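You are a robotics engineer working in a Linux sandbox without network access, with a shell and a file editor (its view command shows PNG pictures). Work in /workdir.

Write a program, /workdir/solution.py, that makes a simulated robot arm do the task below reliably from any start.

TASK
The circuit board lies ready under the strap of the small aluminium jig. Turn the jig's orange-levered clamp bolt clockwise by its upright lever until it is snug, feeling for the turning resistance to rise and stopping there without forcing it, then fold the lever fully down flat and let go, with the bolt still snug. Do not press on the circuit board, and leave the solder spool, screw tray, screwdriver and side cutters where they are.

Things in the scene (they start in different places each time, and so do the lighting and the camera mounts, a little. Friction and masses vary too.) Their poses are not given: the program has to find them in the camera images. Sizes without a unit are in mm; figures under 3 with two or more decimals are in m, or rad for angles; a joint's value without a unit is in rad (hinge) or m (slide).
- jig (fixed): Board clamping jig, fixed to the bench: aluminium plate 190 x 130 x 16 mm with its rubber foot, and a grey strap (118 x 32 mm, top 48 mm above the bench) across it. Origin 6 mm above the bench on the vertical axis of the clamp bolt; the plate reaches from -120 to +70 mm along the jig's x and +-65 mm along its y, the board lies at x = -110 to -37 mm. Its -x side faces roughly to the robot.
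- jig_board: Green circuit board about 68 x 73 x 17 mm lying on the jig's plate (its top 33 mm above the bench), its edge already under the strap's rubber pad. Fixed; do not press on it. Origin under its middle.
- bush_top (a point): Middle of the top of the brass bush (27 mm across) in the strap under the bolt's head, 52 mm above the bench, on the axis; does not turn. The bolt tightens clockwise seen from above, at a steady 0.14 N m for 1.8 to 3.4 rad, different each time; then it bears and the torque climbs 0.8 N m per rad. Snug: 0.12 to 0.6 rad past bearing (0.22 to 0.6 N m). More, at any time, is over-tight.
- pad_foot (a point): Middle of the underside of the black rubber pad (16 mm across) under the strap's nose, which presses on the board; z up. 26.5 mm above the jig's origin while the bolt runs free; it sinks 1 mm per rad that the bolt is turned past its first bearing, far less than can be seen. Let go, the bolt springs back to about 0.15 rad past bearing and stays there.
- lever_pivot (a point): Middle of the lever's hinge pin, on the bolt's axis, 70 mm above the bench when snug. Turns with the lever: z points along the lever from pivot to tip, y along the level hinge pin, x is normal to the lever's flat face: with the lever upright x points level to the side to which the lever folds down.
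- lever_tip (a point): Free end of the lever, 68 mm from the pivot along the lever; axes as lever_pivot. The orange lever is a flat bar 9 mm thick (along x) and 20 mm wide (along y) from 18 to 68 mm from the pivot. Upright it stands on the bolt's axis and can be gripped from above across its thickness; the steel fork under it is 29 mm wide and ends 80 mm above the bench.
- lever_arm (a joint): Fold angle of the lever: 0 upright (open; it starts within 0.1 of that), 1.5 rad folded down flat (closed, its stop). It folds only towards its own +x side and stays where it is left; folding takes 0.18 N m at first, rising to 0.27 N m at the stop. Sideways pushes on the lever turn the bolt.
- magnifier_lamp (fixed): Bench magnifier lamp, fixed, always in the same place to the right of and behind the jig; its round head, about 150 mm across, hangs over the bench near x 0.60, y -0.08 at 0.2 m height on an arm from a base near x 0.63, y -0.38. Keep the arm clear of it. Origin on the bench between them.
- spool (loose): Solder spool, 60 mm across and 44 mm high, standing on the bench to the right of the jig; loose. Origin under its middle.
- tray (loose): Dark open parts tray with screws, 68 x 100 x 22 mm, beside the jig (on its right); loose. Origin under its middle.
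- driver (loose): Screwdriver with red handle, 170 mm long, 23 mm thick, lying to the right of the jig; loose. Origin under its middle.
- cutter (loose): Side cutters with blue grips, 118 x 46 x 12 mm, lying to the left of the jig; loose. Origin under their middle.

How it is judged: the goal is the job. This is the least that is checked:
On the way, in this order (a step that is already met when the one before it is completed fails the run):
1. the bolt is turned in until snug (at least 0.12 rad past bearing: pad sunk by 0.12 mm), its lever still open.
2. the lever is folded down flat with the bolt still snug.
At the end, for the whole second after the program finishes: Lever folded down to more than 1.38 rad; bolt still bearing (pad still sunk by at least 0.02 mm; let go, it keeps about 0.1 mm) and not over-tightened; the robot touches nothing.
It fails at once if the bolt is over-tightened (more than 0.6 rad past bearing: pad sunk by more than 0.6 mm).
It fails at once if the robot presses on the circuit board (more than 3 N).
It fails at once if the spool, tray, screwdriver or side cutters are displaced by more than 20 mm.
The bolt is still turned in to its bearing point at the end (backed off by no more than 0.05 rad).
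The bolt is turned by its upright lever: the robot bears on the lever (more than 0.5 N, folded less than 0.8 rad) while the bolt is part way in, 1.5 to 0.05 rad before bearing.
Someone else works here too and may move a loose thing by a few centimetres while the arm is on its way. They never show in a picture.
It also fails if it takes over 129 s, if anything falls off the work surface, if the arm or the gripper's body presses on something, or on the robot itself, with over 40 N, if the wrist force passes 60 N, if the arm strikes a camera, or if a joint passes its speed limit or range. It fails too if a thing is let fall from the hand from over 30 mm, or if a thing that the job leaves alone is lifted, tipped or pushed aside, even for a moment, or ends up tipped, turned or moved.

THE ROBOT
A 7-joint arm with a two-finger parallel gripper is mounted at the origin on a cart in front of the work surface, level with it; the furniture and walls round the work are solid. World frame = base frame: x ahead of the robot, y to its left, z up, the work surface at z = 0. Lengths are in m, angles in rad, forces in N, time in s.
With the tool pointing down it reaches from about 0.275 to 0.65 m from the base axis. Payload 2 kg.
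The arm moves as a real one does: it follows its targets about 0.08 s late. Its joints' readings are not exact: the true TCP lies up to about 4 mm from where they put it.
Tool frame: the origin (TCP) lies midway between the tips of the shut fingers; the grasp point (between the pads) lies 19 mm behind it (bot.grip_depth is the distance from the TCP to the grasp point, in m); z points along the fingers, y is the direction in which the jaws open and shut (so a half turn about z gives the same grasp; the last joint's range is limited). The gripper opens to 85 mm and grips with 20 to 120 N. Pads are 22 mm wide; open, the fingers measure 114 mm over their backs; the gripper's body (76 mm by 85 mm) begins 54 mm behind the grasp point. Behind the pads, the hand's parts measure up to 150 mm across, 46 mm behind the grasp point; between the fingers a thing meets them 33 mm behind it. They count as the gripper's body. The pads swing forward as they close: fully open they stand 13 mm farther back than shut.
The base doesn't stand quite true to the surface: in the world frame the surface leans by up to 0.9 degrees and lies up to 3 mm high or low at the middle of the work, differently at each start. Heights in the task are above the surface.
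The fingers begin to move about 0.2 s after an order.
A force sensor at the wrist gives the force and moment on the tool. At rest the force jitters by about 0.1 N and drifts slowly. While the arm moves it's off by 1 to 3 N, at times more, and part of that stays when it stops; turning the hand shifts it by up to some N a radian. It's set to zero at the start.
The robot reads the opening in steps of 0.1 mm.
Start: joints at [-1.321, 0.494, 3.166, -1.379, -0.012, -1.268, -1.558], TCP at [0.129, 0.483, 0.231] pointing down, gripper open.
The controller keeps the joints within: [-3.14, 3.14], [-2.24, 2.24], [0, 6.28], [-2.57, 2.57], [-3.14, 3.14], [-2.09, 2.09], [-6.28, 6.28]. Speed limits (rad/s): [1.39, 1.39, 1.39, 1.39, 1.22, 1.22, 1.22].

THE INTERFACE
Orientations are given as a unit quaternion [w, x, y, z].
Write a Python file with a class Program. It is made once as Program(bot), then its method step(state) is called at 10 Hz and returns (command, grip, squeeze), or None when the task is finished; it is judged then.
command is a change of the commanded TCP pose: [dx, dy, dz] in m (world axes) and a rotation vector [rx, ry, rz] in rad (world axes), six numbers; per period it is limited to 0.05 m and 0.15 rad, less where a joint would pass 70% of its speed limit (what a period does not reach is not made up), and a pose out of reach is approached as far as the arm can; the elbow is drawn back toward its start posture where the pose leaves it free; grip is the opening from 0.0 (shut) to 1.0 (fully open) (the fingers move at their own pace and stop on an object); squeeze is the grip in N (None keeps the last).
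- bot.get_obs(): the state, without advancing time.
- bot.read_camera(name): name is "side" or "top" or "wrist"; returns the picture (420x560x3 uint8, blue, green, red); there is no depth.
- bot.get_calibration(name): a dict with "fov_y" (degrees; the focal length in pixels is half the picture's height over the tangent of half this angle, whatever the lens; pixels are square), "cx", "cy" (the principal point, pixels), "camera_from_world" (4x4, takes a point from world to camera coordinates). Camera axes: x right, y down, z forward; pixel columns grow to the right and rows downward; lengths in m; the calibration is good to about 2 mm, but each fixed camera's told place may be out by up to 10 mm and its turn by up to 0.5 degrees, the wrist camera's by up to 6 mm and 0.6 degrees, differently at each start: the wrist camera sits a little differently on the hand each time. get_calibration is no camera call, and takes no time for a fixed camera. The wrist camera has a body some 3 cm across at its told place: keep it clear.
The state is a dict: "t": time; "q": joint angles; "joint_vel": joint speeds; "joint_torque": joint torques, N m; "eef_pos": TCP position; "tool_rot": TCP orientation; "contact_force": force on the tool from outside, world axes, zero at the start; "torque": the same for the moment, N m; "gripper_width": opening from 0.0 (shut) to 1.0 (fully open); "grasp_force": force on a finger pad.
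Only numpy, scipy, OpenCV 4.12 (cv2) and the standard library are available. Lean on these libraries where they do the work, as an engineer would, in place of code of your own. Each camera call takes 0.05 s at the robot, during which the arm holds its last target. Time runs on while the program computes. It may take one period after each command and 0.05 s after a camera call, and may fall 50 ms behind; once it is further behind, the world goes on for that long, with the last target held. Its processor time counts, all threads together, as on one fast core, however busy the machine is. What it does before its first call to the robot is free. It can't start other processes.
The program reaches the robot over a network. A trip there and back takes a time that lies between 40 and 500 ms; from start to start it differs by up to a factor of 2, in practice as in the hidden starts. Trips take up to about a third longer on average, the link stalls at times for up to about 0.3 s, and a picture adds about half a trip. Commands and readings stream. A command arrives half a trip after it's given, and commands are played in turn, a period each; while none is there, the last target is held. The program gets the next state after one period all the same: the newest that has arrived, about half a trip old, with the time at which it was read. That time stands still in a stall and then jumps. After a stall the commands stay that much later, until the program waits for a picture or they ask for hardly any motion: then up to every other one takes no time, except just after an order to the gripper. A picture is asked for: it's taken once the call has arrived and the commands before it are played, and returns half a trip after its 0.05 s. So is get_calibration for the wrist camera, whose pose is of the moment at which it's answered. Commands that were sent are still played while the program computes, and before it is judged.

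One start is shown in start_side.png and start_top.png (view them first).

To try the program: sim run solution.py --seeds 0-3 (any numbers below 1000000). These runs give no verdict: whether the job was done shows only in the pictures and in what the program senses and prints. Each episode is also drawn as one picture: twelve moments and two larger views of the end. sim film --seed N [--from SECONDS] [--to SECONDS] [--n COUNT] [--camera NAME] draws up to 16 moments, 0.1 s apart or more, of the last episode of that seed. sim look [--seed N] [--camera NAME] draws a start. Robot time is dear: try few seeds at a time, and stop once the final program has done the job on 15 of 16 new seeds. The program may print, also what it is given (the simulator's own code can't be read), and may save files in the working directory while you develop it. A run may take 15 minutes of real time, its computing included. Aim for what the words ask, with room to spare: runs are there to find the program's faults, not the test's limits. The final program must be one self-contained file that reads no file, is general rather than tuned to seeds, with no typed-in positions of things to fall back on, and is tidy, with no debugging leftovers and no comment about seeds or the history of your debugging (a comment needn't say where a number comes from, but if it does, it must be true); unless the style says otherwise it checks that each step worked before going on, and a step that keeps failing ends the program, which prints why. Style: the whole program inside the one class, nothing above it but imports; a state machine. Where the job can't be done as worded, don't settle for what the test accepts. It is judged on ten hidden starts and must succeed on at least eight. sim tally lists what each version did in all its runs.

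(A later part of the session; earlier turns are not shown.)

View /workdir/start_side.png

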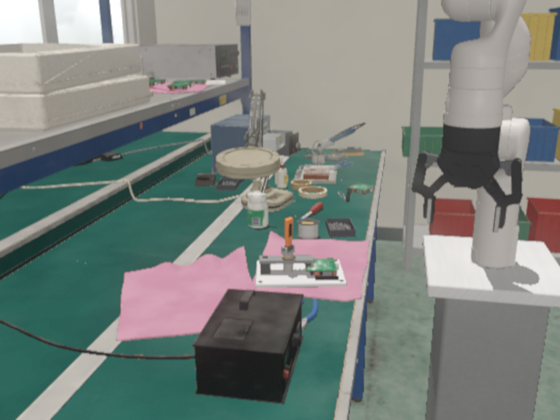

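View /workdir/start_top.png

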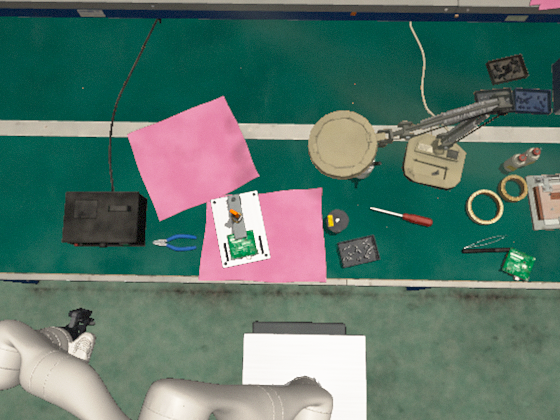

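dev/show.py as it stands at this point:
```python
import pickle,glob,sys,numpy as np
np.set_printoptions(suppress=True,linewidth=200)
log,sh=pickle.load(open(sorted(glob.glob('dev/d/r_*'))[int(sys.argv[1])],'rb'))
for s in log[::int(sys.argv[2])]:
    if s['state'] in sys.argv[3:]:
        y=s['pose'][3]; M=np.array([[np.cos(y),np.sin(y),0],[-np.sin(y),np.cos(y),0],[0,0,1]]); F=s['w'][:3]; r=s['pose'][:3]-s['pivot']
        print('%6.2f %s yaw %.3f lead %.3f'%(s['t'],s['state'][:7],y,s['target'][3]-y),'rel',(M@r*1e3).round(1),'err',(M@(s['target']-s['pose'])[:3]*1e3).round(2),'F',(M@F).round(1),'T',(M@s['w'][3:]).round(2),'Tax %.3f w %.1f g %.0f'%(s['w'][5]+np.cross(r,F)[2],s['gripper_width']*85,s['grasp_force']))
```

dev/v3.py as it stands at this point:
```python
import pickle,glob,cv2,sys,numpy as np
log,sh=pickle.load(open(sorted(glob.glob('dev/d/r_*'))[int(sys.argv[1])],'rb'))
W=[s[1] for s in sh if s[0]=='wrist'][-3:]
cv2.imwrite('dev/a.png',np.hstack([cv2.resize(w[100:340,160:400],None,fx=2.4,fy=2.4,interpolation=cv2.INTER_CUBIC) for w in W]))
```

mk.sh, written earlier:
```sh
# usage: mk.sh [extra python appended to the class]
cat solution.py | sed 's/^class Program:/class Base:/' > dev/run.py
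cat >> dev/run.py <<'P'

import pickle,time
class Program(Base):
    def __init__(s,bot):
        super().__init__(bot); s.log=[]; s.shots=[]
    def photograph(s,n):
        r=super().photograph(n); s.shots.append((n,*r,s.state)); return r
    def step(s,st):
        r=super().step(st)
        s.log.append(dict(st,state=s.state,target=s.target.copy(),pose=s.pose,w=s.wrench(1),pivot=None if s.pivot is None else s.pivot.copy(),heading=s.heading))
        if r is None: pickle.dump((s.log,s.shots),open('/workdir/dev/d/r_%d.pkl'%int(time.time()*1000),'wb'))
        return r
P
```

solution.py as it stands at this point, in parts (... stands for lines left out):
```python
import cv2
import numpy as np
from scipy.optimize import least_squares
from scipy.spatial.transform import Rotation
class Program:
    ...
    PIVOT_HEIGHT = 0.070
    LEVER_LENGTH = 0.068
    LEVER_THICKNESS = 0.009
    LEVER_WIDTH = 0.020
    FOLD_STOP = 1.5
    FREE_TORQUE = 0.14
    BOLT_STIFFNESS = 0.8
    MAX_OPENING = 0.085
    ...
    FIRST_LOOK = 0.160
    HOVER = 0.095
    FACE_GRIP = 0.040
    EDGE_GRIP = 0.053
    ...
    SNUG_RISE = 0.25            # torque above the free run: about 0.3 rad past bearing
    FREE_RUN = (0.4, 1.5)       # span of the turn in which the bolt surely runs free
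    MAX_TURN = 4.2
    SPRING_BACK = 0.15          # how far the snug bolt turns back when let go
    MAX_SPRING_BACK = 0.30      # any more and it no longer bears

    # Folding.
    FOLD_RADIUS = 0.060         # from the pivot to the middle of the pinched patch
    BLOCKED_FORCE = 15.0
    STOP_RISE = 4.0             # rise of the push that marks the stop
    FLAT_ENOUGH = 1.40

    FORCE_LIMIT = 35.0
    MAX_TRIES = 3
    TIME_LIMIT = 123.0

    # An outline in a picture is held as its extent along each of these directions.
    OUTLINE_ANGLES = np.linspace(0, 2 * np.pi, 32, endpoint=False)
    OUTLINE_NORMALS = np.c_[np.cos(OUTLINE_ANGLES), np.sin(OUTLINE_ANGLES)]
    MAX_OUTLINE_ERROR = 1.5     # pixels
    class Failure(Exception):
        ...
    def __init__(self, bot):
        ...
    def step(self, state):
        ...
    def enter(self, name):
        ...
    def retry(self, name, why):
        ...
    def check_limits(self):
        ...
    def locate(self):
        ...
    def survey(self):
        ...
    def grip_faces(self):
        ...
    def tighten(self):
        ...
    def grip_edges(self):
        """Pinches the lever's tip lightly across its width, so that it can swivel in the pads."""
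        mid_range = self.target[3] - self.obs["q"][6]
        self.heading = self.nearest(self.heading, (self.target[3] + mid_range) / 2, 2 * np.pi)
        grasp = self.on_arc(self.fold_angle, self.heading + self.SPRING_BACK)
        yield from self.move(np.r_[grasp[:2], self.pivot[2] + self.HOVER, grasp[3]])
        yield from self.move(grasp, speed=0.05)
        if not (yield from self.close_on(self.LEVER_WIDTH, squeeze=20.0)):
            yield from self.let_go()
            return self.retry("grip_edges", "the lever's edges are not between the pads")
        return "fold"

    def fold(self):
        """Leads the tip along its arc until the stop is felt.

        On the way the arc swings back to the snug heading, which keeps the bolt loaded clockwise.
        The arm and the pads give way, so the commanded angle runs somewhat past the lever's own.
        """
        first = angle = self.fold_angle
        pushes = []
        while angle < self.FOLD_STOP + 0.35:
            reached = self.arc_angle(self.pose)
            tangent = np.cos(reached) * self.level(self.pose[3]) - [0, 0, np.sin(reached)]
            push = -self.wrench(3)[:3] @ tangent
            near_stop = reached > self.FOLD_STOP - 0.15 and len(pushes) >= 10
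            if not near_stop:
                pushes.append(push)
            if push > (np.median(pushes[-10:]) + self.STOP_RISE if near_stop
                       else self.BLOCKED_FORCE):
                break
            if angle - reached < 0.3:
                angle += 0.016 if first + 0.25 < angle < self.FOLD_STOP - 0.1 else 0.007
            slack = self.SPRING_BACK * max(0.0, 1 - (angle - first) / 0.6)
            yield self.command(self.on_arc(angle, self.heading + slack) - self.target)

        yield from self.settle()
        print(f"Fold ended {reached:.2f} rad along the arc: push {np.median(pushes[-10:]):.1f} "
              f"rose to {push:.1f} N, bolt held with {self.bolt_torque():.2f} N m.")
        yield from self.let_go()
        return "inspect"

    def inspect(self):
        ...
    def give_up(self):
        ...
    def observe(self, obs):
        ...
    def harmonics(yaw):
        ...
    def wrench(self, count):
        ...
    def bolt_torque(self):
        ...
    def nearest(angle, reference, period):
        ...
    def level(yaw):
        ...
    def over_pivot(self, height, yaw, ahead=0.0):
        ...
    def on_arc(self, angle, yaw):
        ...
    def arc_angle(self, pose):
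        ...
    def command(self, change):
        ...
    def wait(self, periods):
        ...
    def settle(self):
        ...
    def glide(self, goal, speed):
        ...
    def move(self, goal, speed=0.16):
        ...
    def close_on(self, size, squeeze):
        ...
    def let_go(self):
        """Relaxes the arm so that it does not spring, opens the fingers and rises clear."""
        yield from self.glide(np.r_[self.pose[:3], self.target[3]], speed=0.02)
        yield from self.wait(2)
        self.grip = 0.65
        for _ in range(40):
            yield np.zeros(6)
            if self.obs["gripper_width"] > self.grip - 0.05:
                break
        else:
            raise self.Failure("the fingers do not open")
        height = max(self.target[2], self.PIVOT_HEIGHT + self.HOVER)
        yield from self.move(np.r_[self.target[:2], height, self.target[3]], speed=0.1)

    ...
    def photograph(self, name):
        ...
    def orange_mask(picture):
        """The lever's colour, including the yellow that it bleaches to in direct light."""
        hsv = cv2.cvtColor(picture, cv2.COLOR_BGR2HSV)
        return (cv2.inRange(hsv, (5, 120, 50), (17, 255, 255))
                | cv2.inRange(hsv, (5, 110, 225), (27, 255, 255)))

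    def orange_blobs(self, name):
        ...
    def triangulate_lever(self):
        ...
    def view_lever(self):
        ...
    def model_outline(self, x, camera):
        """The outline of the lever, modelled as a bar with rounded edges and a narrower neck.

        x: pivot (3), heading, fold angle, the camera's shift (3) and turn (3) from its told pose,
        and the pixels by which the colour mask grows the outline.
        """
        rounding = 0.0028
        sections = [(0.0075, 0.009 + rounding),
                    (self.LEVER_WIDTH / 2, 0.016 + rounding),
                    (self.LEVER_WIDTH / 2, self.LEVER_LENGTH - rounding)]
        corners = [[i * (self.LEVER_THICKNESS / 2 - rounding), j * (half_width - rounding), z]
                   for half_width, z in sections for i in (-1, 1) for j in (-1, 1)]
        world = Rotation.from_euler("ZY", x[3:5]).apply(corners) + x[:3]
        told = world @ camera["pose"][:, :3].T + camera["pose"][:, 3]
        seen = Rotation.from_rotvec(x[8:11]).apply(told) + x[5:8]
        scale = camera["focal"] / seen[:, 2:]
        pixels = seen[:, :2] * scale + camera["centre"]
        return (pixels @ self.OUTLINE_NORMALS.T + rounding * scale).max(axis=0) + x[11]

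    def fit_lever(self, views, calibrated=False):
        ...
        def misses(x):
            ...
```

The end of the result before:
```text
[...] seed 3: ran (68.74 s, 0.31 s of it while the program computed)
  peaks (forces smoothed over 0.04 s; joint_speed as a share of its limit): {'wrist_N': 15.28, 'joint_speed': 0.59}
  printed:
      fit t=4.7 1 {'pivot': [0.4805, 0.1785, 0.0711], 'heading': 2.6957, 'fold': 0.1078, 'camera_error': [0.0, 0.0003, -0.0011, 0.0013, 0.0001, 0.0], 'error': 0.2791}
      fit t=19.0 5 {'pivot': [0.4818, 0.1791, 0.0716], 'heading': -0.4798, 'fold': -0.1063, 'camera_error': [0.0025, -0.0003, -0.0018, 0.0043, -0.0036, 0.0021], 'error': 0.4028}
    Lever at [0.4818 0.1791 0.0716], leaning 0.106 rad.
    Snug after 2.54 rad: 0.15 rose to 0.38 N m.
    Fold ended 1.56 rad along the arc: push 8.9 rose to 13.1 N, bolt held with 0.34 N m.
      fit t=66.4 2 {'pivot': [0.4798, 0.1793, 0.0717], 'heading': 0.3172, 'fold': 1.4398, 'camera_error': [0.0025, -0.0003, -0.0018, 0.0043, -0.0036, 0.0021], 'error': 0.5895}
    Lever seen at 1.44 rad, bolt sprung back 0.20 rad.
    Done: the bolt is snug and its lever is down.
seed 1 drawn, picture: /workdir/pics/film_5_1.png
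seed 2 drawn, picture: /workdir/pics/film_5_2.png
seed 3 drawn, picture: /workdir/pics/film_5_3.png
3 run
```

```bash
cd /workdir; ls dev/d; for i in -3 -2 -1; do python3 dev/show.py $i 4 fold | cut -c1-150 | awk 'NR%2==0 || NR>36' | head -45; echo; done > dev/o.txt; head -100 dev/o.txt
cat > dev/v3.py <<'E'
import pickle,glob,cv2,sys,numpy as np
sys.path.insert(0,'.'); from solution import Program as P
rows=[]
for i in sys.argv[1:]:
    log,sh=pickle.load(open(sorted(glob.glob('dev/d/r_*'))[int(i)],'rb'))
    row=[]
    for w in [s[1] for s in sh if s[0]=='wrist'][1:7]:
        b=cv2.resize(w,None,fx=3,fy=3); m=cv2.morphologyEx(P.orange_mask(b),cv2.MORPH_OPEN,np.ones((5,5),np.uint8))
        cs=cv2.findContours(m,cv2.RETR_EXTERNAL,cv2.CHAIN_APPROX_SIMPLE)[0]; c=max(cs,key=cv2.contourArea); cv2.drawContours(b,cs,-1,(255,0,0),1)
        x,y,ww,hh=cv2.boundingRect(c); u,v=x+ww//2,y+hh//2; row.append(b[v-190:v+190,u-140:u+140])
    rows.append(np.hstack(row))
cv2.imwrite('dev/a.png',np.vstack(rows))
E
python3 dev/v3.py -3 -2 -1
```

View /workdir/dev/a.png

```text
ex1_1799216722937.pkl
r_1799217210436.pkl
r_1799217580677.pkl
r_1799217586113.pkl
r_1799217590058.pkl
 45.56 fold yaw 0.267 lead -0.010 rel [ 0.2  0.5 53.2] err [ 2.28 -0.55 -0.27] F [-0.8  0.6  1.3] T [0.1  0.18 0.07] Tax 0.070 w 19.0 g 26
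 46.38 fold yaw 0.253 lead -0.010 rel [ 2.1  0.6 53.2] err [ 3.73 -0.64 -0.46] F [-4.4  0.4  3.9] T [0.   1.09 0.24] Tax 0.242 w 19.0 g 26
 47.17 fold yaw 0.240 lead -0.011 rel [ 4.7  0.6 53. ] err [ 4.48 -0.69 -0.75] F [-5.5 -0.1  5.2] T [-0.05  1.5   0.21] Tax 0.213 w 19.0 g 26
 47.98 fold yaw 0.226 lead -0.011 rel [ 8.2  0.7 52.7] err [ 4.32 -0.85 -1.04] F [-6.   0.3  5.8] T [-0.04  1.54  0.22] Tax 0.231 w 19.0 g 27
 48.77 fold yaw 0.212 lead -0.015 rel [11.6  0.9 52.2] err [ 5.21 -1.14 -1.63] F [-5.7  0.5  6.2] T [-0.02  1.46  0.2 ] Tax 0.212 w 19.0 g 28
 49.57 fold yaw 0.187 lead -0.023 rel [17.5  1.3 50.9] err [ 6.52 -1.83 -2.92] F [-5.5  0.6  6.9] T [0.05 1.47 0.19] Tax 0.212 w 19.0 g 30
 50.38 fold yaw 0.155 lead -0.023 rel [24.9  1.9 48.4] err [ 5.9  -2.62 -3.92] F [-5.7  1.5  7.3] T [0.15 1.49 0.2 ] Tax 0.252 w 19.0 g 32
 51.15 fold yaw 0.125 lead -0.008 rel [31.5  2.5 45.2] err [ 5.64 -2.81 -5.1 ] F [-6.   2.1  9.2] T [0.15 1.51 0.2 ] Tax 0.278 w 19.0 g 34
 51.98 fold yaw 0.122 lead -0.004 rel [38.2  2.9 40.9] err [ 4.63 -3.1  -5.97] F [-5.   2.2  9.5] T [0.22 1.43 0.16] Tax 0.262 w 19.0 g 34
 52.77 fold yaw 0.122 lead -0.004 rel [44.3  3.1 36. ] err [ 3.58 -3.34 -6.86] F [-4.   2.3  9.5] T [0.29 1.18 0.15] Tax 0.269 w 19.0 g 33
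 53.58 fold yaw 0.122 lead -0.004 rel [49.7  3.1 30.3] err [ 2.39 -3.32 -7.57] F [-2.6  2.5  9. ] T [0.36 0.93 0.17] Tax 0.305 w 19.0 g 32
 54.38 fold yaw 0.121 lead -0.004 rel [54.4  3.  24. ] err [ 1.1  -3.25 -8.15] F [-1.5  2.9  9.6] T [0.38 0.69 0.18] Tax 0.342 w 19.0 g 31
 55.17 fold yaw 0.121 lead -0.004 rel [58.1  3.  17.4] err [-0.13 -3.19 -8.79] F [-0.5  2.9  8.9] T [0.41 0.45 0.19] Tax 0.355 w 19.0 g 30
 55.98 fold yaw 0.121 lead -0.003 rel [60.9  3.  10.3] err [-1.58 -3.16 -8.22] F [0.7 2.8 9.2] T [0.42 0.2  0.19] Tax 0.356 w 19.0 g 29
 56.77 fold yaw 0.121 lead -0.003 rel [62.2  3.   5.7] err [-2.51 -3.15 -6.87] F [1.5 2.5 9.2] T [0.46 0.03 0.19] Tax 0.339 w 19.0 g 29
 57.56 fold yaw 0.121 lead -0.003 rel [62.9  2.9  2.6] err [-2.96 -3.13 -7.12] F [1.8 2.8 9.2] T [ 0.46 -0.08  0.19] Tax 0.359 w 19.0 g 29
 58.38 fold yaw 0.120 lead -0.003 rel [63.4  2.9 -0.7] err [-3.43 -3.13 -7.18] F [2.1 2.8 9.2] T [ 0.47 -0.19  0.19] Tax 0.357 w 19.0 g 29
 59.17 fold yaw 0.120 lead -0.003 rel [63.8  2.9 -3.9] err [-3.91 -3.12 -7.38] F [2.6 2.8 8.7] T [ 0.49 -0.31  0.19] Tax 0.358 w 19.0 g 29
 59.58 fold yaw 0.120 lead -0.003 rel [64.   2.9 -5.1] err [-4.28 -3.12 -7.87] F [ 2.2  2.4 11. ] T [ 0.45 -0.23  0.2 ] Tax 0.342 w 19.0 g 29
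 59.98 fold yaw 0.120 lead -0.003 rel [64.2  3.  -5.9] err [-4.7  -3.16 -8.76] F [ 1.8  2.3 13.1] T [ 0.42 -0.12  0.2 ] Tax 0.342 w 19.0 g 29
 60.67 fold yaw 0.120 lead -0.003 rel [64.5  3.  -6.7] err [-4.94 -3.19 -7.93] F [ 1.  2. 15.] T [0.35 0.05 0.2 ] Tax 0.330 w 19.0 g 29
 61.08 fold yaw 0.120 lead -0.003 rel [64.5  3.  -6.7] err [-4.62 -2.97 -7.41] F [ 1.   2.1 15.2] T [0.36 0.05 0.21] Tax 0.343 w 19.0 g 29
 61.47 fold yaw 0.120 lead -0.003 rel [64.4  3.  -6.6] err [-0.95 -0.66 -1.63] F [ 0.8  1.9 15. ] T [0.34 0.11 0.21] Tax 0.331 w 19.0 g 29
 61.89 fold yaw 0.120 lead -0.002 rel [64.3  3.4 -5.3] err [ 0.17 -0.3  -1.4 ] F [-1.9  0.3  7.5] T [-0.05  0.6   0.24] Tax 0.268 w 19.0 g 29
 62.30 fold yaw 0.119 lead -0.002 rel [64.2  3.5 -4.9] err [ 0.22 -0.43 -1.78] F [-2.8 -0.5  5.6] T [-0.16  0.73  0.26] Tax 0.235 w 19.0 g 29
 62.69 fold yaw 0.118 lead -0.000 rel [64.5  3.3 -6.3] err [-0.08 -0.17 -0.4 ] F [-0.  -0.2  0.2] T [ 0.    0.01 -0.01] Tax -0.015 w 44.7 g 0
 63.09 fold yaw 0.117 lead 0.000 rel [64.4  3.2 -6.7] err [ 0.01  0.   27.27] F [-0.2  0.1  0.3] T [ 0. -0. -0.] Tax 0.005 w 55.3 g 0
 63.49 fold yaw 0.117 lead 0.000 rel [64.2  3.1 11.8] err [ 0.25  0.05 45.15] F [-0.3  0.3  0.3] T [0.   0.   0.01] Tax 0.030 w 55.3 g 0
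 63.89 fold yaw 0.117 lead 0.000 rel [64.5  3.2 48.7] err [-0.   -0.   41.62] F [ 0.6 -0.7  0.3] T [-0.01 -0.    0.  ] Tax -0.046 w 55.3 g 0
 64.28 fold yaw 0.117 lead -0.000 rel [64.5  3.2 83.4] err [-0.04 -0.02  9.96] F [0.3 0.3 0.2] T [ 0. -0. -0.] Tax 0.020 w 55.3 g 0

 46.92 fold yaw 0.080 lead -0.010 rel [ 0.1  0.2 53.1] err [ 2.4  -0.19 -0.19] F [-0.2 -0.1  0.4] T [0.05 0.11 0.07] Tax 0.070 w 19.1 g 26
 47.73 fold yaw 0.067 lead -0.012 rel [ 1.7  0.3 53.1] err [ 4.2  -0.33 -0.34] F [-4.7 -0.7  3.9] T [-0.11  1.09  0.24] Tax 0.242 w 19.1 g 27
 48.52 fold yaw 0.053 lead -0.012 rel [ 3.9  0.3 52.9] err [ 5.32 -0.41 -0.62] F [-7.  -1.   6.5] T [-0.19  1.79  0.25] Tax 0.249 w 19.1 g 27
 49.33 fold yaw 0.039 lead -0.012 rel [ 7.3  0.4 52.6] err [ 5.23 -0.54 -0.89] F [-6.9 -0.5  5.9] T [-0.17  1.72  0.22] Tax 0.221 w 19.1 g 28
 50.12 fold yaw 0.026 lead -0.017 rel [10.7  0.5 52.1] err [ 6.16 -0.77 -1.46] F [-7.  -0.6  6.3] T [-0.16  1.74  0.23] Tax 0.227 w 19.1 g 29
 50.92 fold yaw 0.002 lead -0.025 rel [16.3  0.8 50.7] err [ 7.71 -1.42 -2.77] F [-6.8 -0.1  7.5] T [-0.16  1.8   0.25] Tax 0.253 w 19.1 g 31
 51.73 fold yaw -0.029 lead -0.026 rel [23.5  1.4 48.3] err [ 7.31 -2.16 -3.81] F [-7.3  0.3  8.3] T [-0.11  1.8   0.22] Tax 0.240 w 19.1 g 33
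 52.52 fold yaw -0.060 lead -0.010 rel [30.3  1.9 45. ] err [ 6.89 -2.25 -4.91] F [-6.8  1.   9.2] T [-0.07  1.8   0.23] Tax 0.272 w 19.1 g 35
 53.30 fold yaw -0.066 lead -0.004 rel [36.7  2.2 41. ] err [ 6.22 -2.43 -6.  ] F [-6.9  1.2  9.9] T [-0.05  1.75  0.21] Tax 0.266 w 19.1 g 36
 54.12 fold yaw -0.066 lead -0.004 rel [42.8  2.4 35.9] err [ 5.07 -2.64 -6.77] F [-5.6  1.4 10. ] T [0.01 1.55 0.2 ] Tax 0.276 w 19.1 g 35
 54.89 fold yaw -0.066 lead -0.004 rel [48.1  2.4 30.4] err [ 3.99 -2.66 -7.62] F [-4.6  1.8  9.9] T [0.09 1.31 0.21] Tax 0.308 w 19.1 g 33
 55.72 fold yaw -0.066 lead -0.004 rel [52.9  2.5 23.8] err [ 2.57 -2.66 -7.99] F [-3.8  1.8  9.8] T [0.14 1.09 0.23] Tax 0.334 w 19.1 g 32
 56.51 fold yaw -0.067 lead -0.004 rel [56.6  2.5 17.1] err [ 1.35 -2.66 -8.56] F [-2.7  2.1  9.1] T [0.18 0.85 0.23] Tax 0.354 w 19.1 g 31
 57.33 fold yaw -0.067 lead -0.003 rel [59.5  2.5  9.9] err [-0.16 -2.69 -7.78] F [-1.5  1.4  9.6] T [0.23 0.64 0.23] Tax 0.320 w 19.1 g 30
 58.12 fold yaw -0.067 lead -0.003 rel [60.8  2.5  4.9] err [-1.12 -2.69 -6.1 ] F [-1.4  2.3  9.2] T [0.25 0.5  0.22] Tax 0.368 w 19.1 g 30
 58.92 fold yaw -0.067 lead -0.003 rel [61.5  2.5  1.7] err [-1.54 -2.7  -6.23] F [-1.   2.1  9.1] T [0.29 0.42 0.23] Tax 0.364 w 19.1 g 30
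 59.72 fold yaw -0.067 lead -0.003 rel [62.   2.5 -1.5] err [-1.97 -2.71 -6.4 ] F [-0.4  1.9  9.4] T [0.31 0.32 0.24] Tax 0.354 w 19.1 g 30
 60.52 fold yaw -0.067 lead -0.003 rel [62.3  2.6 -4.8] err [-2.42 -2.72 -6.48] F [0.  2.1 9.3] T [0.32 0.22 0.23] Tax 0.361 w 19.1 g 29
 60.91 fold yaw -0.067 lead -0.003 rel [62.5  2.6 -5.7] err [-2.81 -2.76 -7.27] F [-0.6  1.5 12.1] T [0.24 0.38 0.25] Tax 0.341 w 19.1 g 30
 61.32 fold yaw -0.067 lead -0.003 rel [62.8  2.6 -6.5] err [-3.19 -2.8  -7.68] F [-0.8  1.2 14.1] T [0.16 0.49 0.26] Tax 0.334 w 19.1 g 30
 62.03 fold yaw -0.067 lead -0.003 rel [63.   2.7 -7.3] err [-3.43 -2.86 -6.87] F [-2.   0.7 17.1] T [0.06 0.67 0.26] Tax 0.305 w 19.1 g 30
 62.43 fold yaw -0.067 lead -0.003 rel [63.   2.7 -7.3] err [-2.75 -2.28 -5.49] F [-1.9  0.8 17.1] T [0.07 0.66 0.25] Tax 0.302 w 19.1 g 30
 62.83 fold yaw -0.067 lead -0.003 rel [62.9  2.8 -6.9] err [-0.12 -0.3  -0.86] F [-2.3  0.2 14.6] T [-0.01  0.76  0.26] Tax 0.284 w 19.1 g 30
 63.23 fold yaw -0.068 lead -0.002 rel [62.6  3.1 -5.4] err [ 0.36 -0.33 -1.89] F [-3.7 -0.9  7.2] T [-0.3   0.88  0.29] Tax 0.241 w 19.1 g 29
 63.63 fold yaw -0.068 lead -0.002 rel [62.6  3.1 -5.4] err [ 0.41 -0.39 -1.9 ] F [-3.3 -0.9  7. ] T [-0.28  0.86  0.29] Tax 0.248 w 19.1 g 29
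 64.03 fold yaw -0.070 lead -0.000 rel [63.   2.9 -7.2] err [-0.03 -0.02  2.94] F [-0.2  0.  -0.2] T [ 0.   -0.01 -0.  ] Tax 0.002 w 55.3 g 0
 64.43 fold yaw -0.070 lead -0.000 rel [62.8  2.8 -6. ] err [ 0.19  0.07 35.41] F [-0.  0. -0.] T [0. 0. 0.] Tax 0.005 w 55.3 g 0
 64.83 fold yaw -0.070 lead -0.000 rel [62.9  2.8 24. ] err [ 0.04  0.01 42.14] F [0.2 0.6 0.4] T [ 0.   -0.    0.01] Tax 0.049 w 55.3 g 0
 65.22 fold yaw -0.070 lead -0.000 rel [63.   2.8 60.9] err [-0.01  0.01 32.82] F [-0.9  0.1 -0.6] T [ 0.01 -0.   -0.  ] Tax 0.011 w 55.3 g 0
 65.63 fold yaw -0.070 lead -0.000 rel [63.2  2.9 92.7] err [-0.25 -0.09  1.04] F [-0.1  0.4 -0.3] T [ 0.01 -0.01 -0.  ] Tax 0.023 w 55.3 g 0

 46.97 fold yaw 5.692 lead -0.009 rel [ 0.3  0.1 53.1] err [ 2.6  -0.12 -0.17] F [-1.2 -0.5  1.1] T [-0.1   0.24  0.1 ] Tax 0.104 w 19.1 g 26
 47.77 fold yaw 5.680 lead -0.012 rel [ 1.5  0.2 53. ] err [ 4.78 -0.32 -0.35] F [-4.2 -1.2  3.1] T [-0.34  0.95  0.24] Tax 0.240 w 19.1 g 27
 48.57 fold yaw 5.668 lead -0.014 rel [ 3.3  0.3 52.9] err [ 6.35 -0.47 -0.66] F [-5.9 -2.2  4.7] T [-0.55  1.55  0.25] Tax 0.247 w 19.1 g 27
 49.38 fold yaw 5.654 lead -0.014 rel [ 5.9  0.5 52.7] err [ 7.06 -0.66 -1.06] F [-6.9 -2.4  5.2] T [-0.62  1.78  0.22] Tax 0.206 w 19.1 g 28
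 50.17 fold yaw 5.641 lead -0.021 rel [ 9.1  0.6 52.2] err [ 8.65 -0.99 -1.9 ] F [-6.9 -2.3  6.6] T [-0.64  1.75  0.2 ] Tax 0.178 w 19.1 g 29
 50.97 fold yaw 5.613 lead -0.026 rel [15.5  1.  50.9] err [ 9.36 -1.68 -3.29] F [-7.3 -1.6  8.3] T [-0.63  1.85  0.24] Tax 0.228 w 19.1 g 32
 51.76 fold yaw 5.582 lead -0.026 rel [22.5  1.6 48.6] err [ 9.18 -2.46 -4.63] F [-7.2 -0.8  9.7] T [-0.59  1.83  0.25] Tax 0.246 w 19.1 g 36
 52.57 fold yaw 5.551 lead -0.007 rel [29.1  2.3 45.5] err [ 8.77 -2.54 -6.02] F [-6.8 -0.9 11.6] T [-0.62  1.91  0.27] Tax 0.260 w 19.1 g 39
 53.37 fold yaw 5.551 lead -0.007 rel [35.5  2.8 41.6] err [ 8.01 -3.05 -7.27] F [-6.9 -0.8 13.1] T [-0.67  1.89  0.23] Tax 0.222 w 19.1 g 41
 54.17 fold yaw 5.551 lead -0.006 rel [41.5  3.1 36.8] err [ 6.93 -3.45 -8.43] F [-5.9 -0.5 13.8] T [-0.66  1.77  0.26] Tax 0.252 w 19.1 g 42
 54.95 fold yaw 5.550 lead -0.005 rel [47.2  3.2 31.1] err [ 5.4  -3.49 -9.15] F [-4.7  0.1 13.7] T [-0.58  1.49  0.26] Tax 0.276 w 19.1 g 40
 55.77 fold yaw 5.549 lead -0.004 rel [52.2  3.2 24.3] err [ 3.62 -3.46 -9.34] F [-3.1 -0.4 13.2] T [-0.48  1.11  0.27] Tax 0.266 w 19.1 g 38
 56.56 fold yaw 5.548 lead -0.003 rel [56.1  3.1 17.3] err [ 2.07 -3.33 -9.6 ] F [-1.5 -0.1 12. ] T [-0.39  0.82  0.3 ] Tax 0.298 w 19.1 g 36
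 57.36 fold yaw 5.547 lead -0.002 rel [59.   3.1  9.8] err [ 0.36 -3.23 -8.12] F [-0.8  0.8 12.2] T [-0.33  0.57  0.31] Tax 0.367 w 19.1 g 35
 58.17 fold yaw 5.546 lead -0.002 rel [60.2  3.   5.4] err [-0.45 -3.15 -7.  ] F [-0.3  0.3 12.1] T [-0.29  0.46  0.31] Tax 0.325 w 19.1 g 34
 58.94 fold yaw 5.546 lead -0.002 rel [60.9  3.   2.2] err [-0.89 -3.12 -7.15] F [ 0.3  0.8 11.4] T [-0.24  0.33  0.31] Tax 0.353 w 19.1 g 33
 59.76 fold yaw 5.546 lead -0.001 rel [61.4  3.  -1.3] err [-1.37 -3.08 -7.07] F [ 0.6  0.2 11.4] T [-0.26  0.3   0.31] Tax 0.324 w 19.1 g 33
 60.56 fold yaw 5.545 lead -0.001 rel [61.6  3.  -4.6] err [-1.82 -3.05 -7.05] F [ 1.  -0.3 11.3] T [-0.23  0.18  0.31] Tax 0.292 w 19.1 g 33
 60.97 fold yaw 5.545 lead -0.001 rel [61.8  3.1 -5.8] err [-2.11 -3.11 -7.55] F [ 0.7 -0.5 13.6] T [-0.41  0.23  0.33] Tax 0.301 w 19.1 g 33
 61.35 fold yaw 5.545 lead -0.001 rel [62.   3.2 -6.6] err [-2.53 -3.21 -8.43] F [ 0.7 -1.8 15.9] T [-0.6   0.26  0.34] Tax 0.232 w 19.1 g 33
 61.76 fold yaw 5.545 lead -0.001 rel [62.2  3.3 -7.5] err [-2.77 -3.31 -7.98] F [ 0.6 -2.5 18.8] T [-0.81  0.26  0.36] Tax 0.204 w 19.1 g 34
 62.48 fold yaw 5.545 lead -0.000 rel [62.2  3.3 -7.7] err [-2.84 -3.33 -7.73] F [ 0.5 -3.  19.9] T [-0.93  0.3   0.37] Tax 0.184 w 19.1 g 34
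 62.87 fold yaw 5.545 lead -0.000 rel [62.2  3.3 -7.7] err [-1.14 -1.32 -3.1 ] F [ 0.5 -3.  19.8] T [-0.93  0.31  0.38] Tax 0.193 w 19.1 g 34
 63.27 fold yaw 5.545 lead -0.001 rel [62.   3.4 -6.1] err [ 0.19 -0.14 -1.62] F [-0.7 -3.  11.7] T [-0.91  0.54  0.36] Tax 0.182 w 19.1 g 33
 63.67 fold yaw 5.546 lead -0.002 rel [61.9  3.5 -5.3] err [ 0.34 -0.26 -2.45] F [-1.2 -3.2  8.1] T [-0.84  0.58  0.35] Tax 0.153 w 19.1 g 33
 64.08 fold yaw 5.545 lead -0.000 rel [62.2  3.7 -6.9] err [ 0.04 -0.38 -0.8 ] F [ 0.4 -0.3 -0. ] T [-0.01 -0.    0.  ] Tax -0.016 w 39.9 g 0
 64.47 fold yaw 5.544 lead 0.000 rel [62.2  3.3 -7.7] err [ 0.01  0.01 27.8 ] F [ 0.3 -0.5  0.2] T [ 0.   -0.01 -0.01] Tax -0.040 w 55.3 g 0
 64.88 fold yaw 5.544 lead -0.000 rel [62.2  3.2 16.8] err [ 0.07  0.1  40.43] F [0.8 0.1 0.8] T [-0. -0. -0.] Tax -0.000 w 55.3 g 0
 65.28 fold yaw 5.544 lead 0.000 rel [62.3  3.3 54.2] err [-0.02 -0.01 37.06] F [0.3 0.  0.2] T [0.01 0.   0.  ] Tax 0.001 w 55.3 g 0
 65.67 fold yaw 5.544 lead -0.000 rel [62.3  3.5 89.6] err [-0.08 -0.17  4.83] F [0.  0.5 0.9] T [-0.01 -0.    0.  ] Tax 0.031 w 55.3 g 0
```

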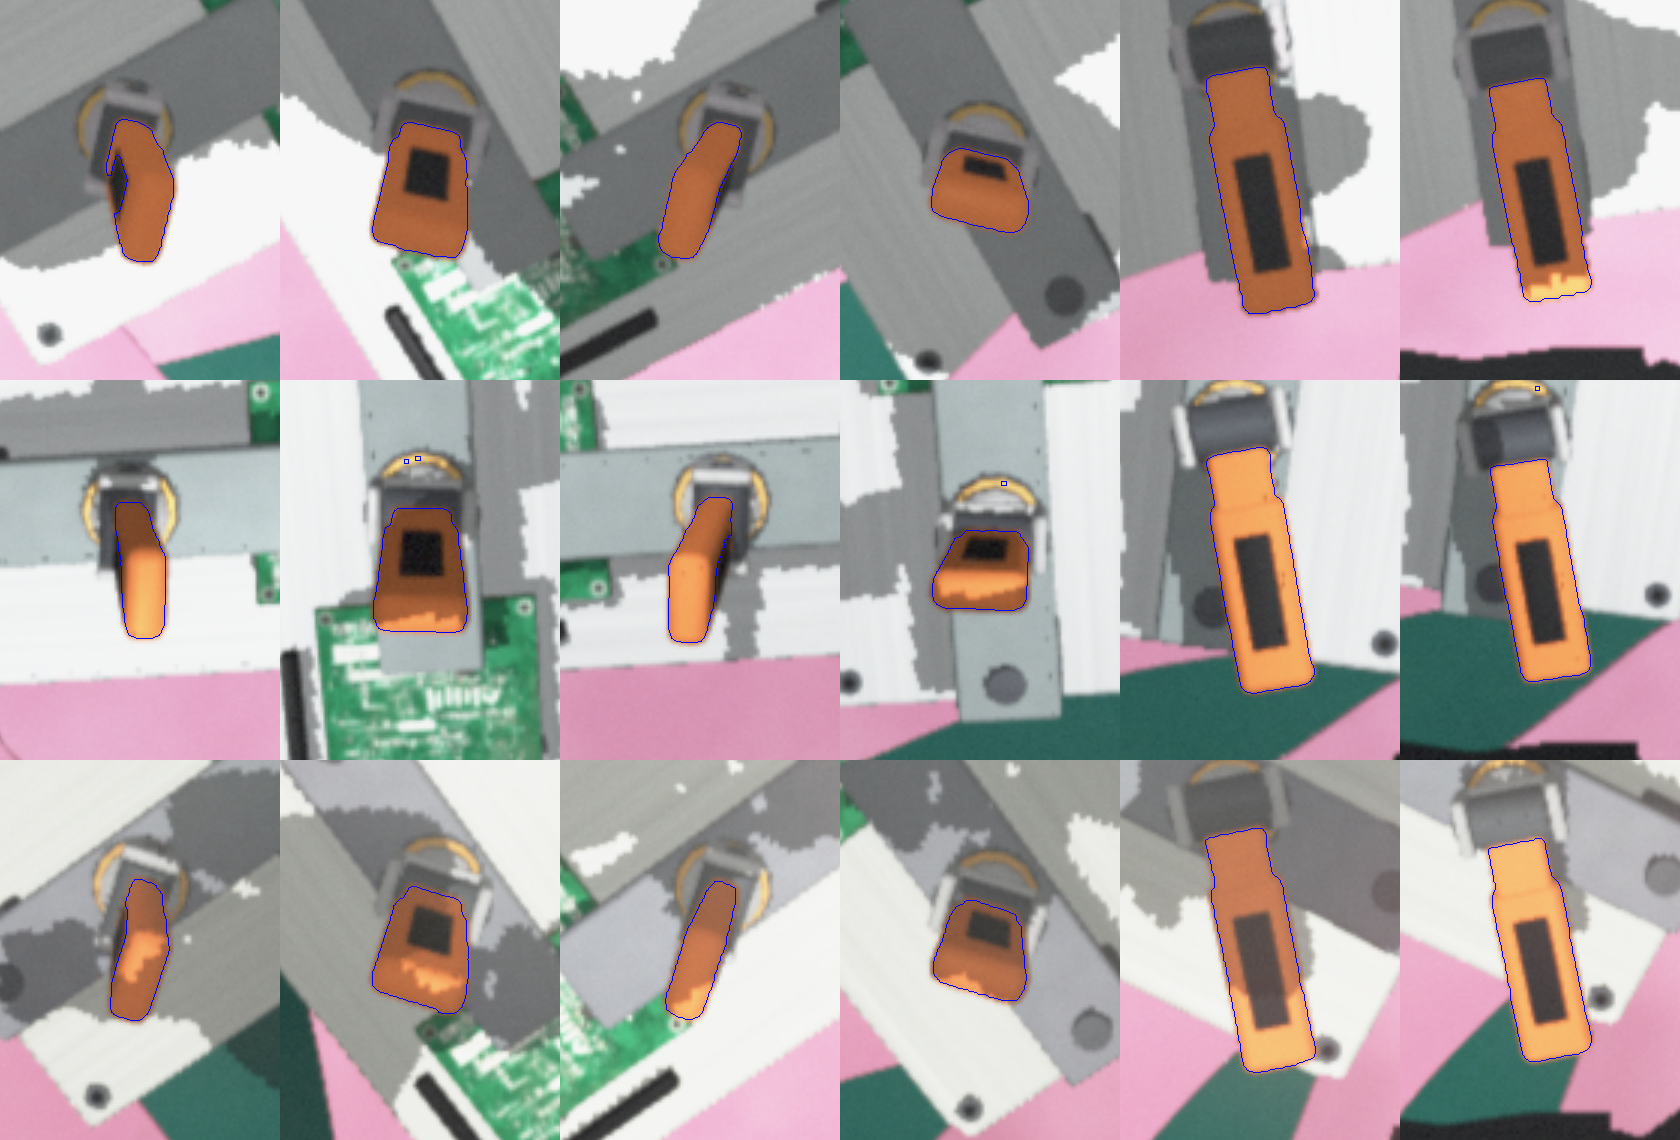

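```bash
cd /workdir; cat > dev/shape.py <<'E'
import pickle,glob,cv2,sys,numpy as np
from scipy.spatial.transform import Rotation
from scipy.optimize import least_squares
sys.path.insert(0,'.'); from solution import Program as P
np.set_printoptions(suppress=True,linewidth=200,precision=4)
runs=[]
for f in sorted(glob.glob('dev/d/r_*'))[1:4]:
    log,sh=pickle.load(open(f,'rb')); p=P(None); p.pivot=log[-1]['pivot']; V=[]
    for s in sh:
        hsv=cv2.cvtColor(s[1],cv2.COLOR_BGR2HSV); m=cv2.erode(P.orange_mask(s[1]),np.ones((3,3)))>0
        if s[0]=='wrist':
            p.photograph=lambda n:(s[1],s[2]); V.append(p.view_lever())
        if m.any(): print(s[0],np.percentile(hsv[m],[2,50,98],axis=0).T.round().tolist())
    l=p.fit_lever(V[:5]); runs.append((V,np.r_[l['pivot'],l['heading'],l['fold'],l['camera_error'],-.7,log[-1]['heading']+.2,1.5]))
def outl(x,cam,s):
    r,hw,z0,z1,ht,rn,L=s*1e-3
    C=[[i*(.0045-r),j*(.01-r),z,r] for z in(z1+r,L-r) for i in(-1,1) for j in(-1,1)]+[[i*(ht-rn),j*(hw-rn),z0+rn,rn] for i in(-1,1) for j in(-1,1)]
    C=np.array(C); w=Rotation.from_euler('ZY',x[3:5]).apply(C[:,:3])+x[:3]
    seen=Rotation.from_rotvec(x[8:11]).apply(w@cam['pose'][:,:3].T+cam['pose'][:,3])+x[5:8]; sc=cam['focal']/seen[:,2:]
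    return ((seen[:,:2]*sc+cam['centre'])@P.OUTLINE_NORMALS.T+C[:,3:]*sc).max(0)+x[11]
def res(y):
    s=y[:7]; out=[[(s[6]-68)/.01,(s[3]-17)/1]]
    for k,(V,_) in enumerate(runs):
        x=y[7+14*k:21+14*k]; xf=x.copy(); xf[3:5]=x[12:14]
        out+=[outl(x if i<5 else xf,c,s)-o for i,(c,o) in enumerate(V)]+[x[5:8]/.0025,x[8:11]/.005,[(x[2]-.07)/.0025]]
    return np.concatenate(out)
y0=np.r_[2.8,7.5,8,17,4,1,68,np.concatenate([r[1] for r in runs])]
r=least_squares(res,y0,x_scale='jac',loss='soft_l1',max_nfev=60); print(r.x[:7],np.abs(r.fun).mean()); print(r.x[7:].reshape(-1,14))
E
python3 dev/shape.py
```

```text
top [[11.0, 17.0, 27.0], [122.0, 253.0, 255.0], [69.0, 235.0, 255.0]]
side [[11.0, 12.0, 13.0], [149.0, 167.0, 169.0], [150.0, 177.0, 252.0]]
wrist [[10.0, 11.0, 21.0], [127.0, 165.0, 171.0], [159.0, 173.0, 247.0]]
wrist [[10.0, 11.0, 11.0], [161.0, 167.0, 171.0], [158.0, 178.0, 187.0]]
wrist [[10.0, 11.0, 11.0], [161.0, 167.0, 172.0], [151.0, 163.0, 179.0]]
wrist [[10.0, 11.0, 11.0], [163.0, 167.0, 171.0], [159.0, 178.0, 186.0]]
wrist [[10.0, 11.0, 11.0], [160.0, 166.0, 171.0], [154.0, 177.0, 187.0]]
wrist [[10.0, 11.0, 11.0], [159.0, 164.0, 169.0], [164.0, 174.0, 179.0]]
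wrist [[10.0, 11.0, 22.0], [124.0, 165.0, 170.0], [174.0, 185.0, 247.0]]
top [[9.0, 11.0, 27.0], [121.0, 166.0, 255.0], [78.0, 146.0, 255.0]]
side [[12.0, 13.0, 13.0], [150.0, 160.0, 171.0], [157.0, 220.0, 241.0]]
wrist [[10.0, 11.0, 17.0], [141.0, 163.0, 174.0], [105.0, 189.0, 245.0]]
wrist [[10.0, 12.0, 18.0], [138.0, 161.0, 174.0], [116.0, 240.0, 246.0]]
wrist [[10.0, 11.0, 14.0], [157.0, 168.0, 176.0], [114.0, 126.0, 245.0]]
wrist [[10.0, 12.0, 14.0], [155.0, 166.0, 175.0], [116.0, 234.0, 246.0]]
wrist [[10.0, 11.0, 15.0], [151.0, 167.0, 175.0], [101.0, 175.0, 245.0]]
wrist [[11.0, 14.0, 16.0], [149.0, 155.0, 172.0], [215.0, 245.0, 245.0]]
wrist [[11.0, 14.0, 15.0], [152.0, 157.0, 171.0], [216.0, 245.0, 245.0]]
top [[9.0, 11.0, 26.0], [125.0, 147.0, 255.0], [56.0, 150.0, 255.0]]
side [[9.0, 12.0, 13.0], [146.0, 163.0, 165.0], [131.0, 198.0, 247.0]]
wrist [[9.0, 10.0, 11.0], [137.0, 156.0, 166.0], [137.0, 167.0, 179.0]]
wrist [[9.0, 10.0, 14.0], [135.0, 154.0, 163.0], [143.0, 175.0, 246.0]]
wrist [[10.0, 10.0, 15.0], [138.0, 158.0, 166.0], [145.0, 184.0, 247.0]]
wrist [[9.0, 10.0, 17.0], [131.0, 150.0, 160.0], [157.0, 198.0, 247.0]]
wrist [[9.0, 10.0, 13.0], [132.0, 150.0, 158.0], [138.0, 176.0, 245.0]]
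wrist [[9.0, 10.0, 18.0], [129.0, 142.0, 146.0], [191.0, 202.0, 247.0]]
wrist [[12.0, 16.0, 17.0], [132.0, 140.0, 155.0], [242.0, 247.0, 247.0]]
[ 3.5829  8.2314  6.1091 17.0454  4.1814  2.4705 68.0002] 0.2986380407615437
[[ 0.4814  0.1795  0.0718 -0.4661 -0.099   0.0023 -0.0007 -0.0021  0.0008 -0.0022  0.007  -0.6045  0.3223  1.4756]
 [ 0.4476  0.1504  0.071  -0.2537 -0.0887  0.0024  0.0037 -0.0006  0.002   0.0036  0.0145 -0.6168  0.1319  1.4597]
 [ 0.4623  0.217   0.072  -0.5791 -0.0367 -0.0018  0.002  -0.0015  0.0006 -0.003   0.0018 -0.8608  5.7437  1.4852]]
```

```bash
cd /workdir; python3 - <<'E'
s=open('solution.py').read()
def rep(a,b):
    global s
    assert s.count(a)==1,a
    s=s.replace(a,b)
rep('''        rounding = 0.0028
        sections = [(0.0075, 0.009 + rounding),
                    (self.LEVER_WIDTH / 2, 0.016 + rounding),''','''        rounding = 0.0033
        sections = [(0.0085, 0.0055 + rounding),
                    (self.LEVER_WIDTH / 2, 0.017 + rounding),''')
rep("(5, 120, 50), (17, 255, 255)","(5, 105, 50), (15, 255, 255)")
rep('''    BLOCKED_FORCE = 15.0
    STOP_RISE = 4.0             # rise of the push that marks the stop
''','''    BLOCKED_FORCE = 14.0        # a push that only a blocked lever withstands when upright
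    JAM_FORCE = 24.0            # the same on the way down, where the pads rub harder
    STOP_RISE = 4.0             # rise of the push that marks the stop
''')
rep('''            near_stop = reached > self.FOLD_STOP - 0.15 and len(pushes) >= 10
            if not near_stop:
                pushes.append(push)
            if push > (np.median(pushes[-10:]) + self.STOP_RISE if near_stop
                       else self.BLOCKED_FORCE):
                break
''','''            if reached < self.FOLD_STOP - 0.1 or not pushes:
                pushes.append(push)
                limit = self.BLOCKED_FORCE if reached < 0.25 else self.JAM_FORCE
            else:
                limit = np.clip(np.median(pushes[-10:]) + self.STOP_RISE,
                                self.BLOCKED_FORCE, self.JAM_FORCE)
            if push > limit:
                break
''')
rep('''        grasp = self.on_arc(''','''        self.grip = 0.6
        grasp = self.on_arc(''')
rep('''push {np.median(pushes[-10:]):.1f} "
              f"rose to {push:.1f} N, bolt held with {self.bolt_torque():.2f} N m.")''','''push {np.median(pushes[-10:]):.1f} "
              f"rose to {push:.1f} N, bolt held with {self.bolt_torque():.2f} N m.")''')
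open('solution.py','w').write(s)
E
cat > dev/refit.py <<'E'
import pickle,glob,sys,numpy as np
sys.path.insert(0,'.'); from solution import Program as P
for f in sorted(glob.glob('dev/d/r_*')):
    log,sh=pickle.load(open(f,'rb')); p=P(None); p.pivot=log[-1]['pivot']; V=[]
    for s in sh:
        if s[0]=='wrist':
            c=dict(s[2]); c['pose']=c['pose'][:3]; p.photograph=lambda n:(s[1],c); V.append(p.view_lever())
    l=p.fit_lever(V[:5]); p.pivot=l['pivot']; p.camera_error=l['camera_error']; p.heading=log[-1]['heading']
    m=p.fit_lever(V[-2:] if len(V)>7 or '7210436' not in f else V[-1:],True)
    print(l['pivot'].round(4),round(l['fold'],3),round(l['error'],2),'|',((m['pivot']-l['pivot'])*1e3).round(1),round(m['fold'],3),round(m['heading']-p.heading,3),round(m['error'],2))
E
python3 dev/refit.py
sh dev/mk.sh '    def grip_faces(s):
        s.heading+=np.pi
        return (yield from super().grip_faces())
    def fold(s):
        s.n=getattr(s,"n",0)+1
        s.FOLD_STOP=1.0 if s.n==2 else 1.5
        r=yield from super().fold()
        s.FOLD_STOP=1.5
        return r'; sim run dev/run.py --seeds 4
```

```text
[0.4686 0.1482 0.0748] -0.076 0.22 | [-0.1  0.2  0. ] 1.481 0.194 0.16
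[0.4813 0.1795 0.0715] -0.098 0.35 | [0.1 0.6 0.3] 1.477 0.196 0.28
[0.4475 0.1504 0.0714] -0.088 0.27 | [0.6 0.8 0.1] 1.503 0.186 0.34
[0.4623 0.217  0.0707] -0.037 0.22 | [-0.1  0.1  0.2] 1.472 0.199 0.35
seed 4: ran (68.69 s, 0.92 s of it while the program computed)
  peaks (forces smoothed over 0.04 s; joint_speed as a share of its limit): {'wrist_N': 1.97, 'joint_speed': 0.6}
  printed:
      fit t=4.6 1 {'pivot': [0.4932, 0.1923, 0.0698], 'heading': 1.1796, 'fold': -0.2726, 'camera_error': [-0.0, 0.0001, 0.0003, -0.0004, 0.0013, 0.0003], 'error': 0.3601}
      fit t=19.0 5 {'pivot': [0.4883, 0.1772, 0.0711], 'heading': 1.0996, 'fold': -0.0051, 'camera_error': [0.0029, -0.0093, -0.0018, -0.0389, -0.0069, -0.0033], 'error': 1.7512}
    Trying again: the pictures do not match an upright lever.
      fit t=27.1 1 {'pivot': [0.4937, 0.1911, 0.0698], 'heading': 1.1223, 'fold': -0.2624, 'camera_error': [-0.0, -0.0001, 0.0002, -0.0002, 0.0004, 0.0001], 'error': 0.1622}
      fit t=41.7 5 {'pivot': [0.4886, 0.1776, 0.0712], 'heading': 1.1001, 'fold': -0.0126, 'camera_error': [0.0026, -0.0102, -0.0019, -0.043, -0.0053, -0.0029], 'error': 1.7345}
    Trying again: the pictures do not match an upright lever.
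      fit t=49.6 1 {'pivot': [0.4937, 0.1916, 0.0697], 'heading': 1.1339, 'fold': -0.2688, 'camera_error': [0.0, -0.0001, 0.0003, -0.0002, 0.0004, 0.0001], 'error': 0.1785}
      fit t=64.1 5 {'pivot': [0.4885, 0.1775, 0.0714], 'heading': 1.0993, 'fold': -0.0096, 'camera_error': [0.0027, -0.01, -0.0022, -0.0418, -0.0055, -0.0031], 'error': 1.7643}
    Giving up in state survey: the pictures do not match an upright lever.
seed 4 drawn, picture: /workdir/pics/film_6_4.png
1 run
```

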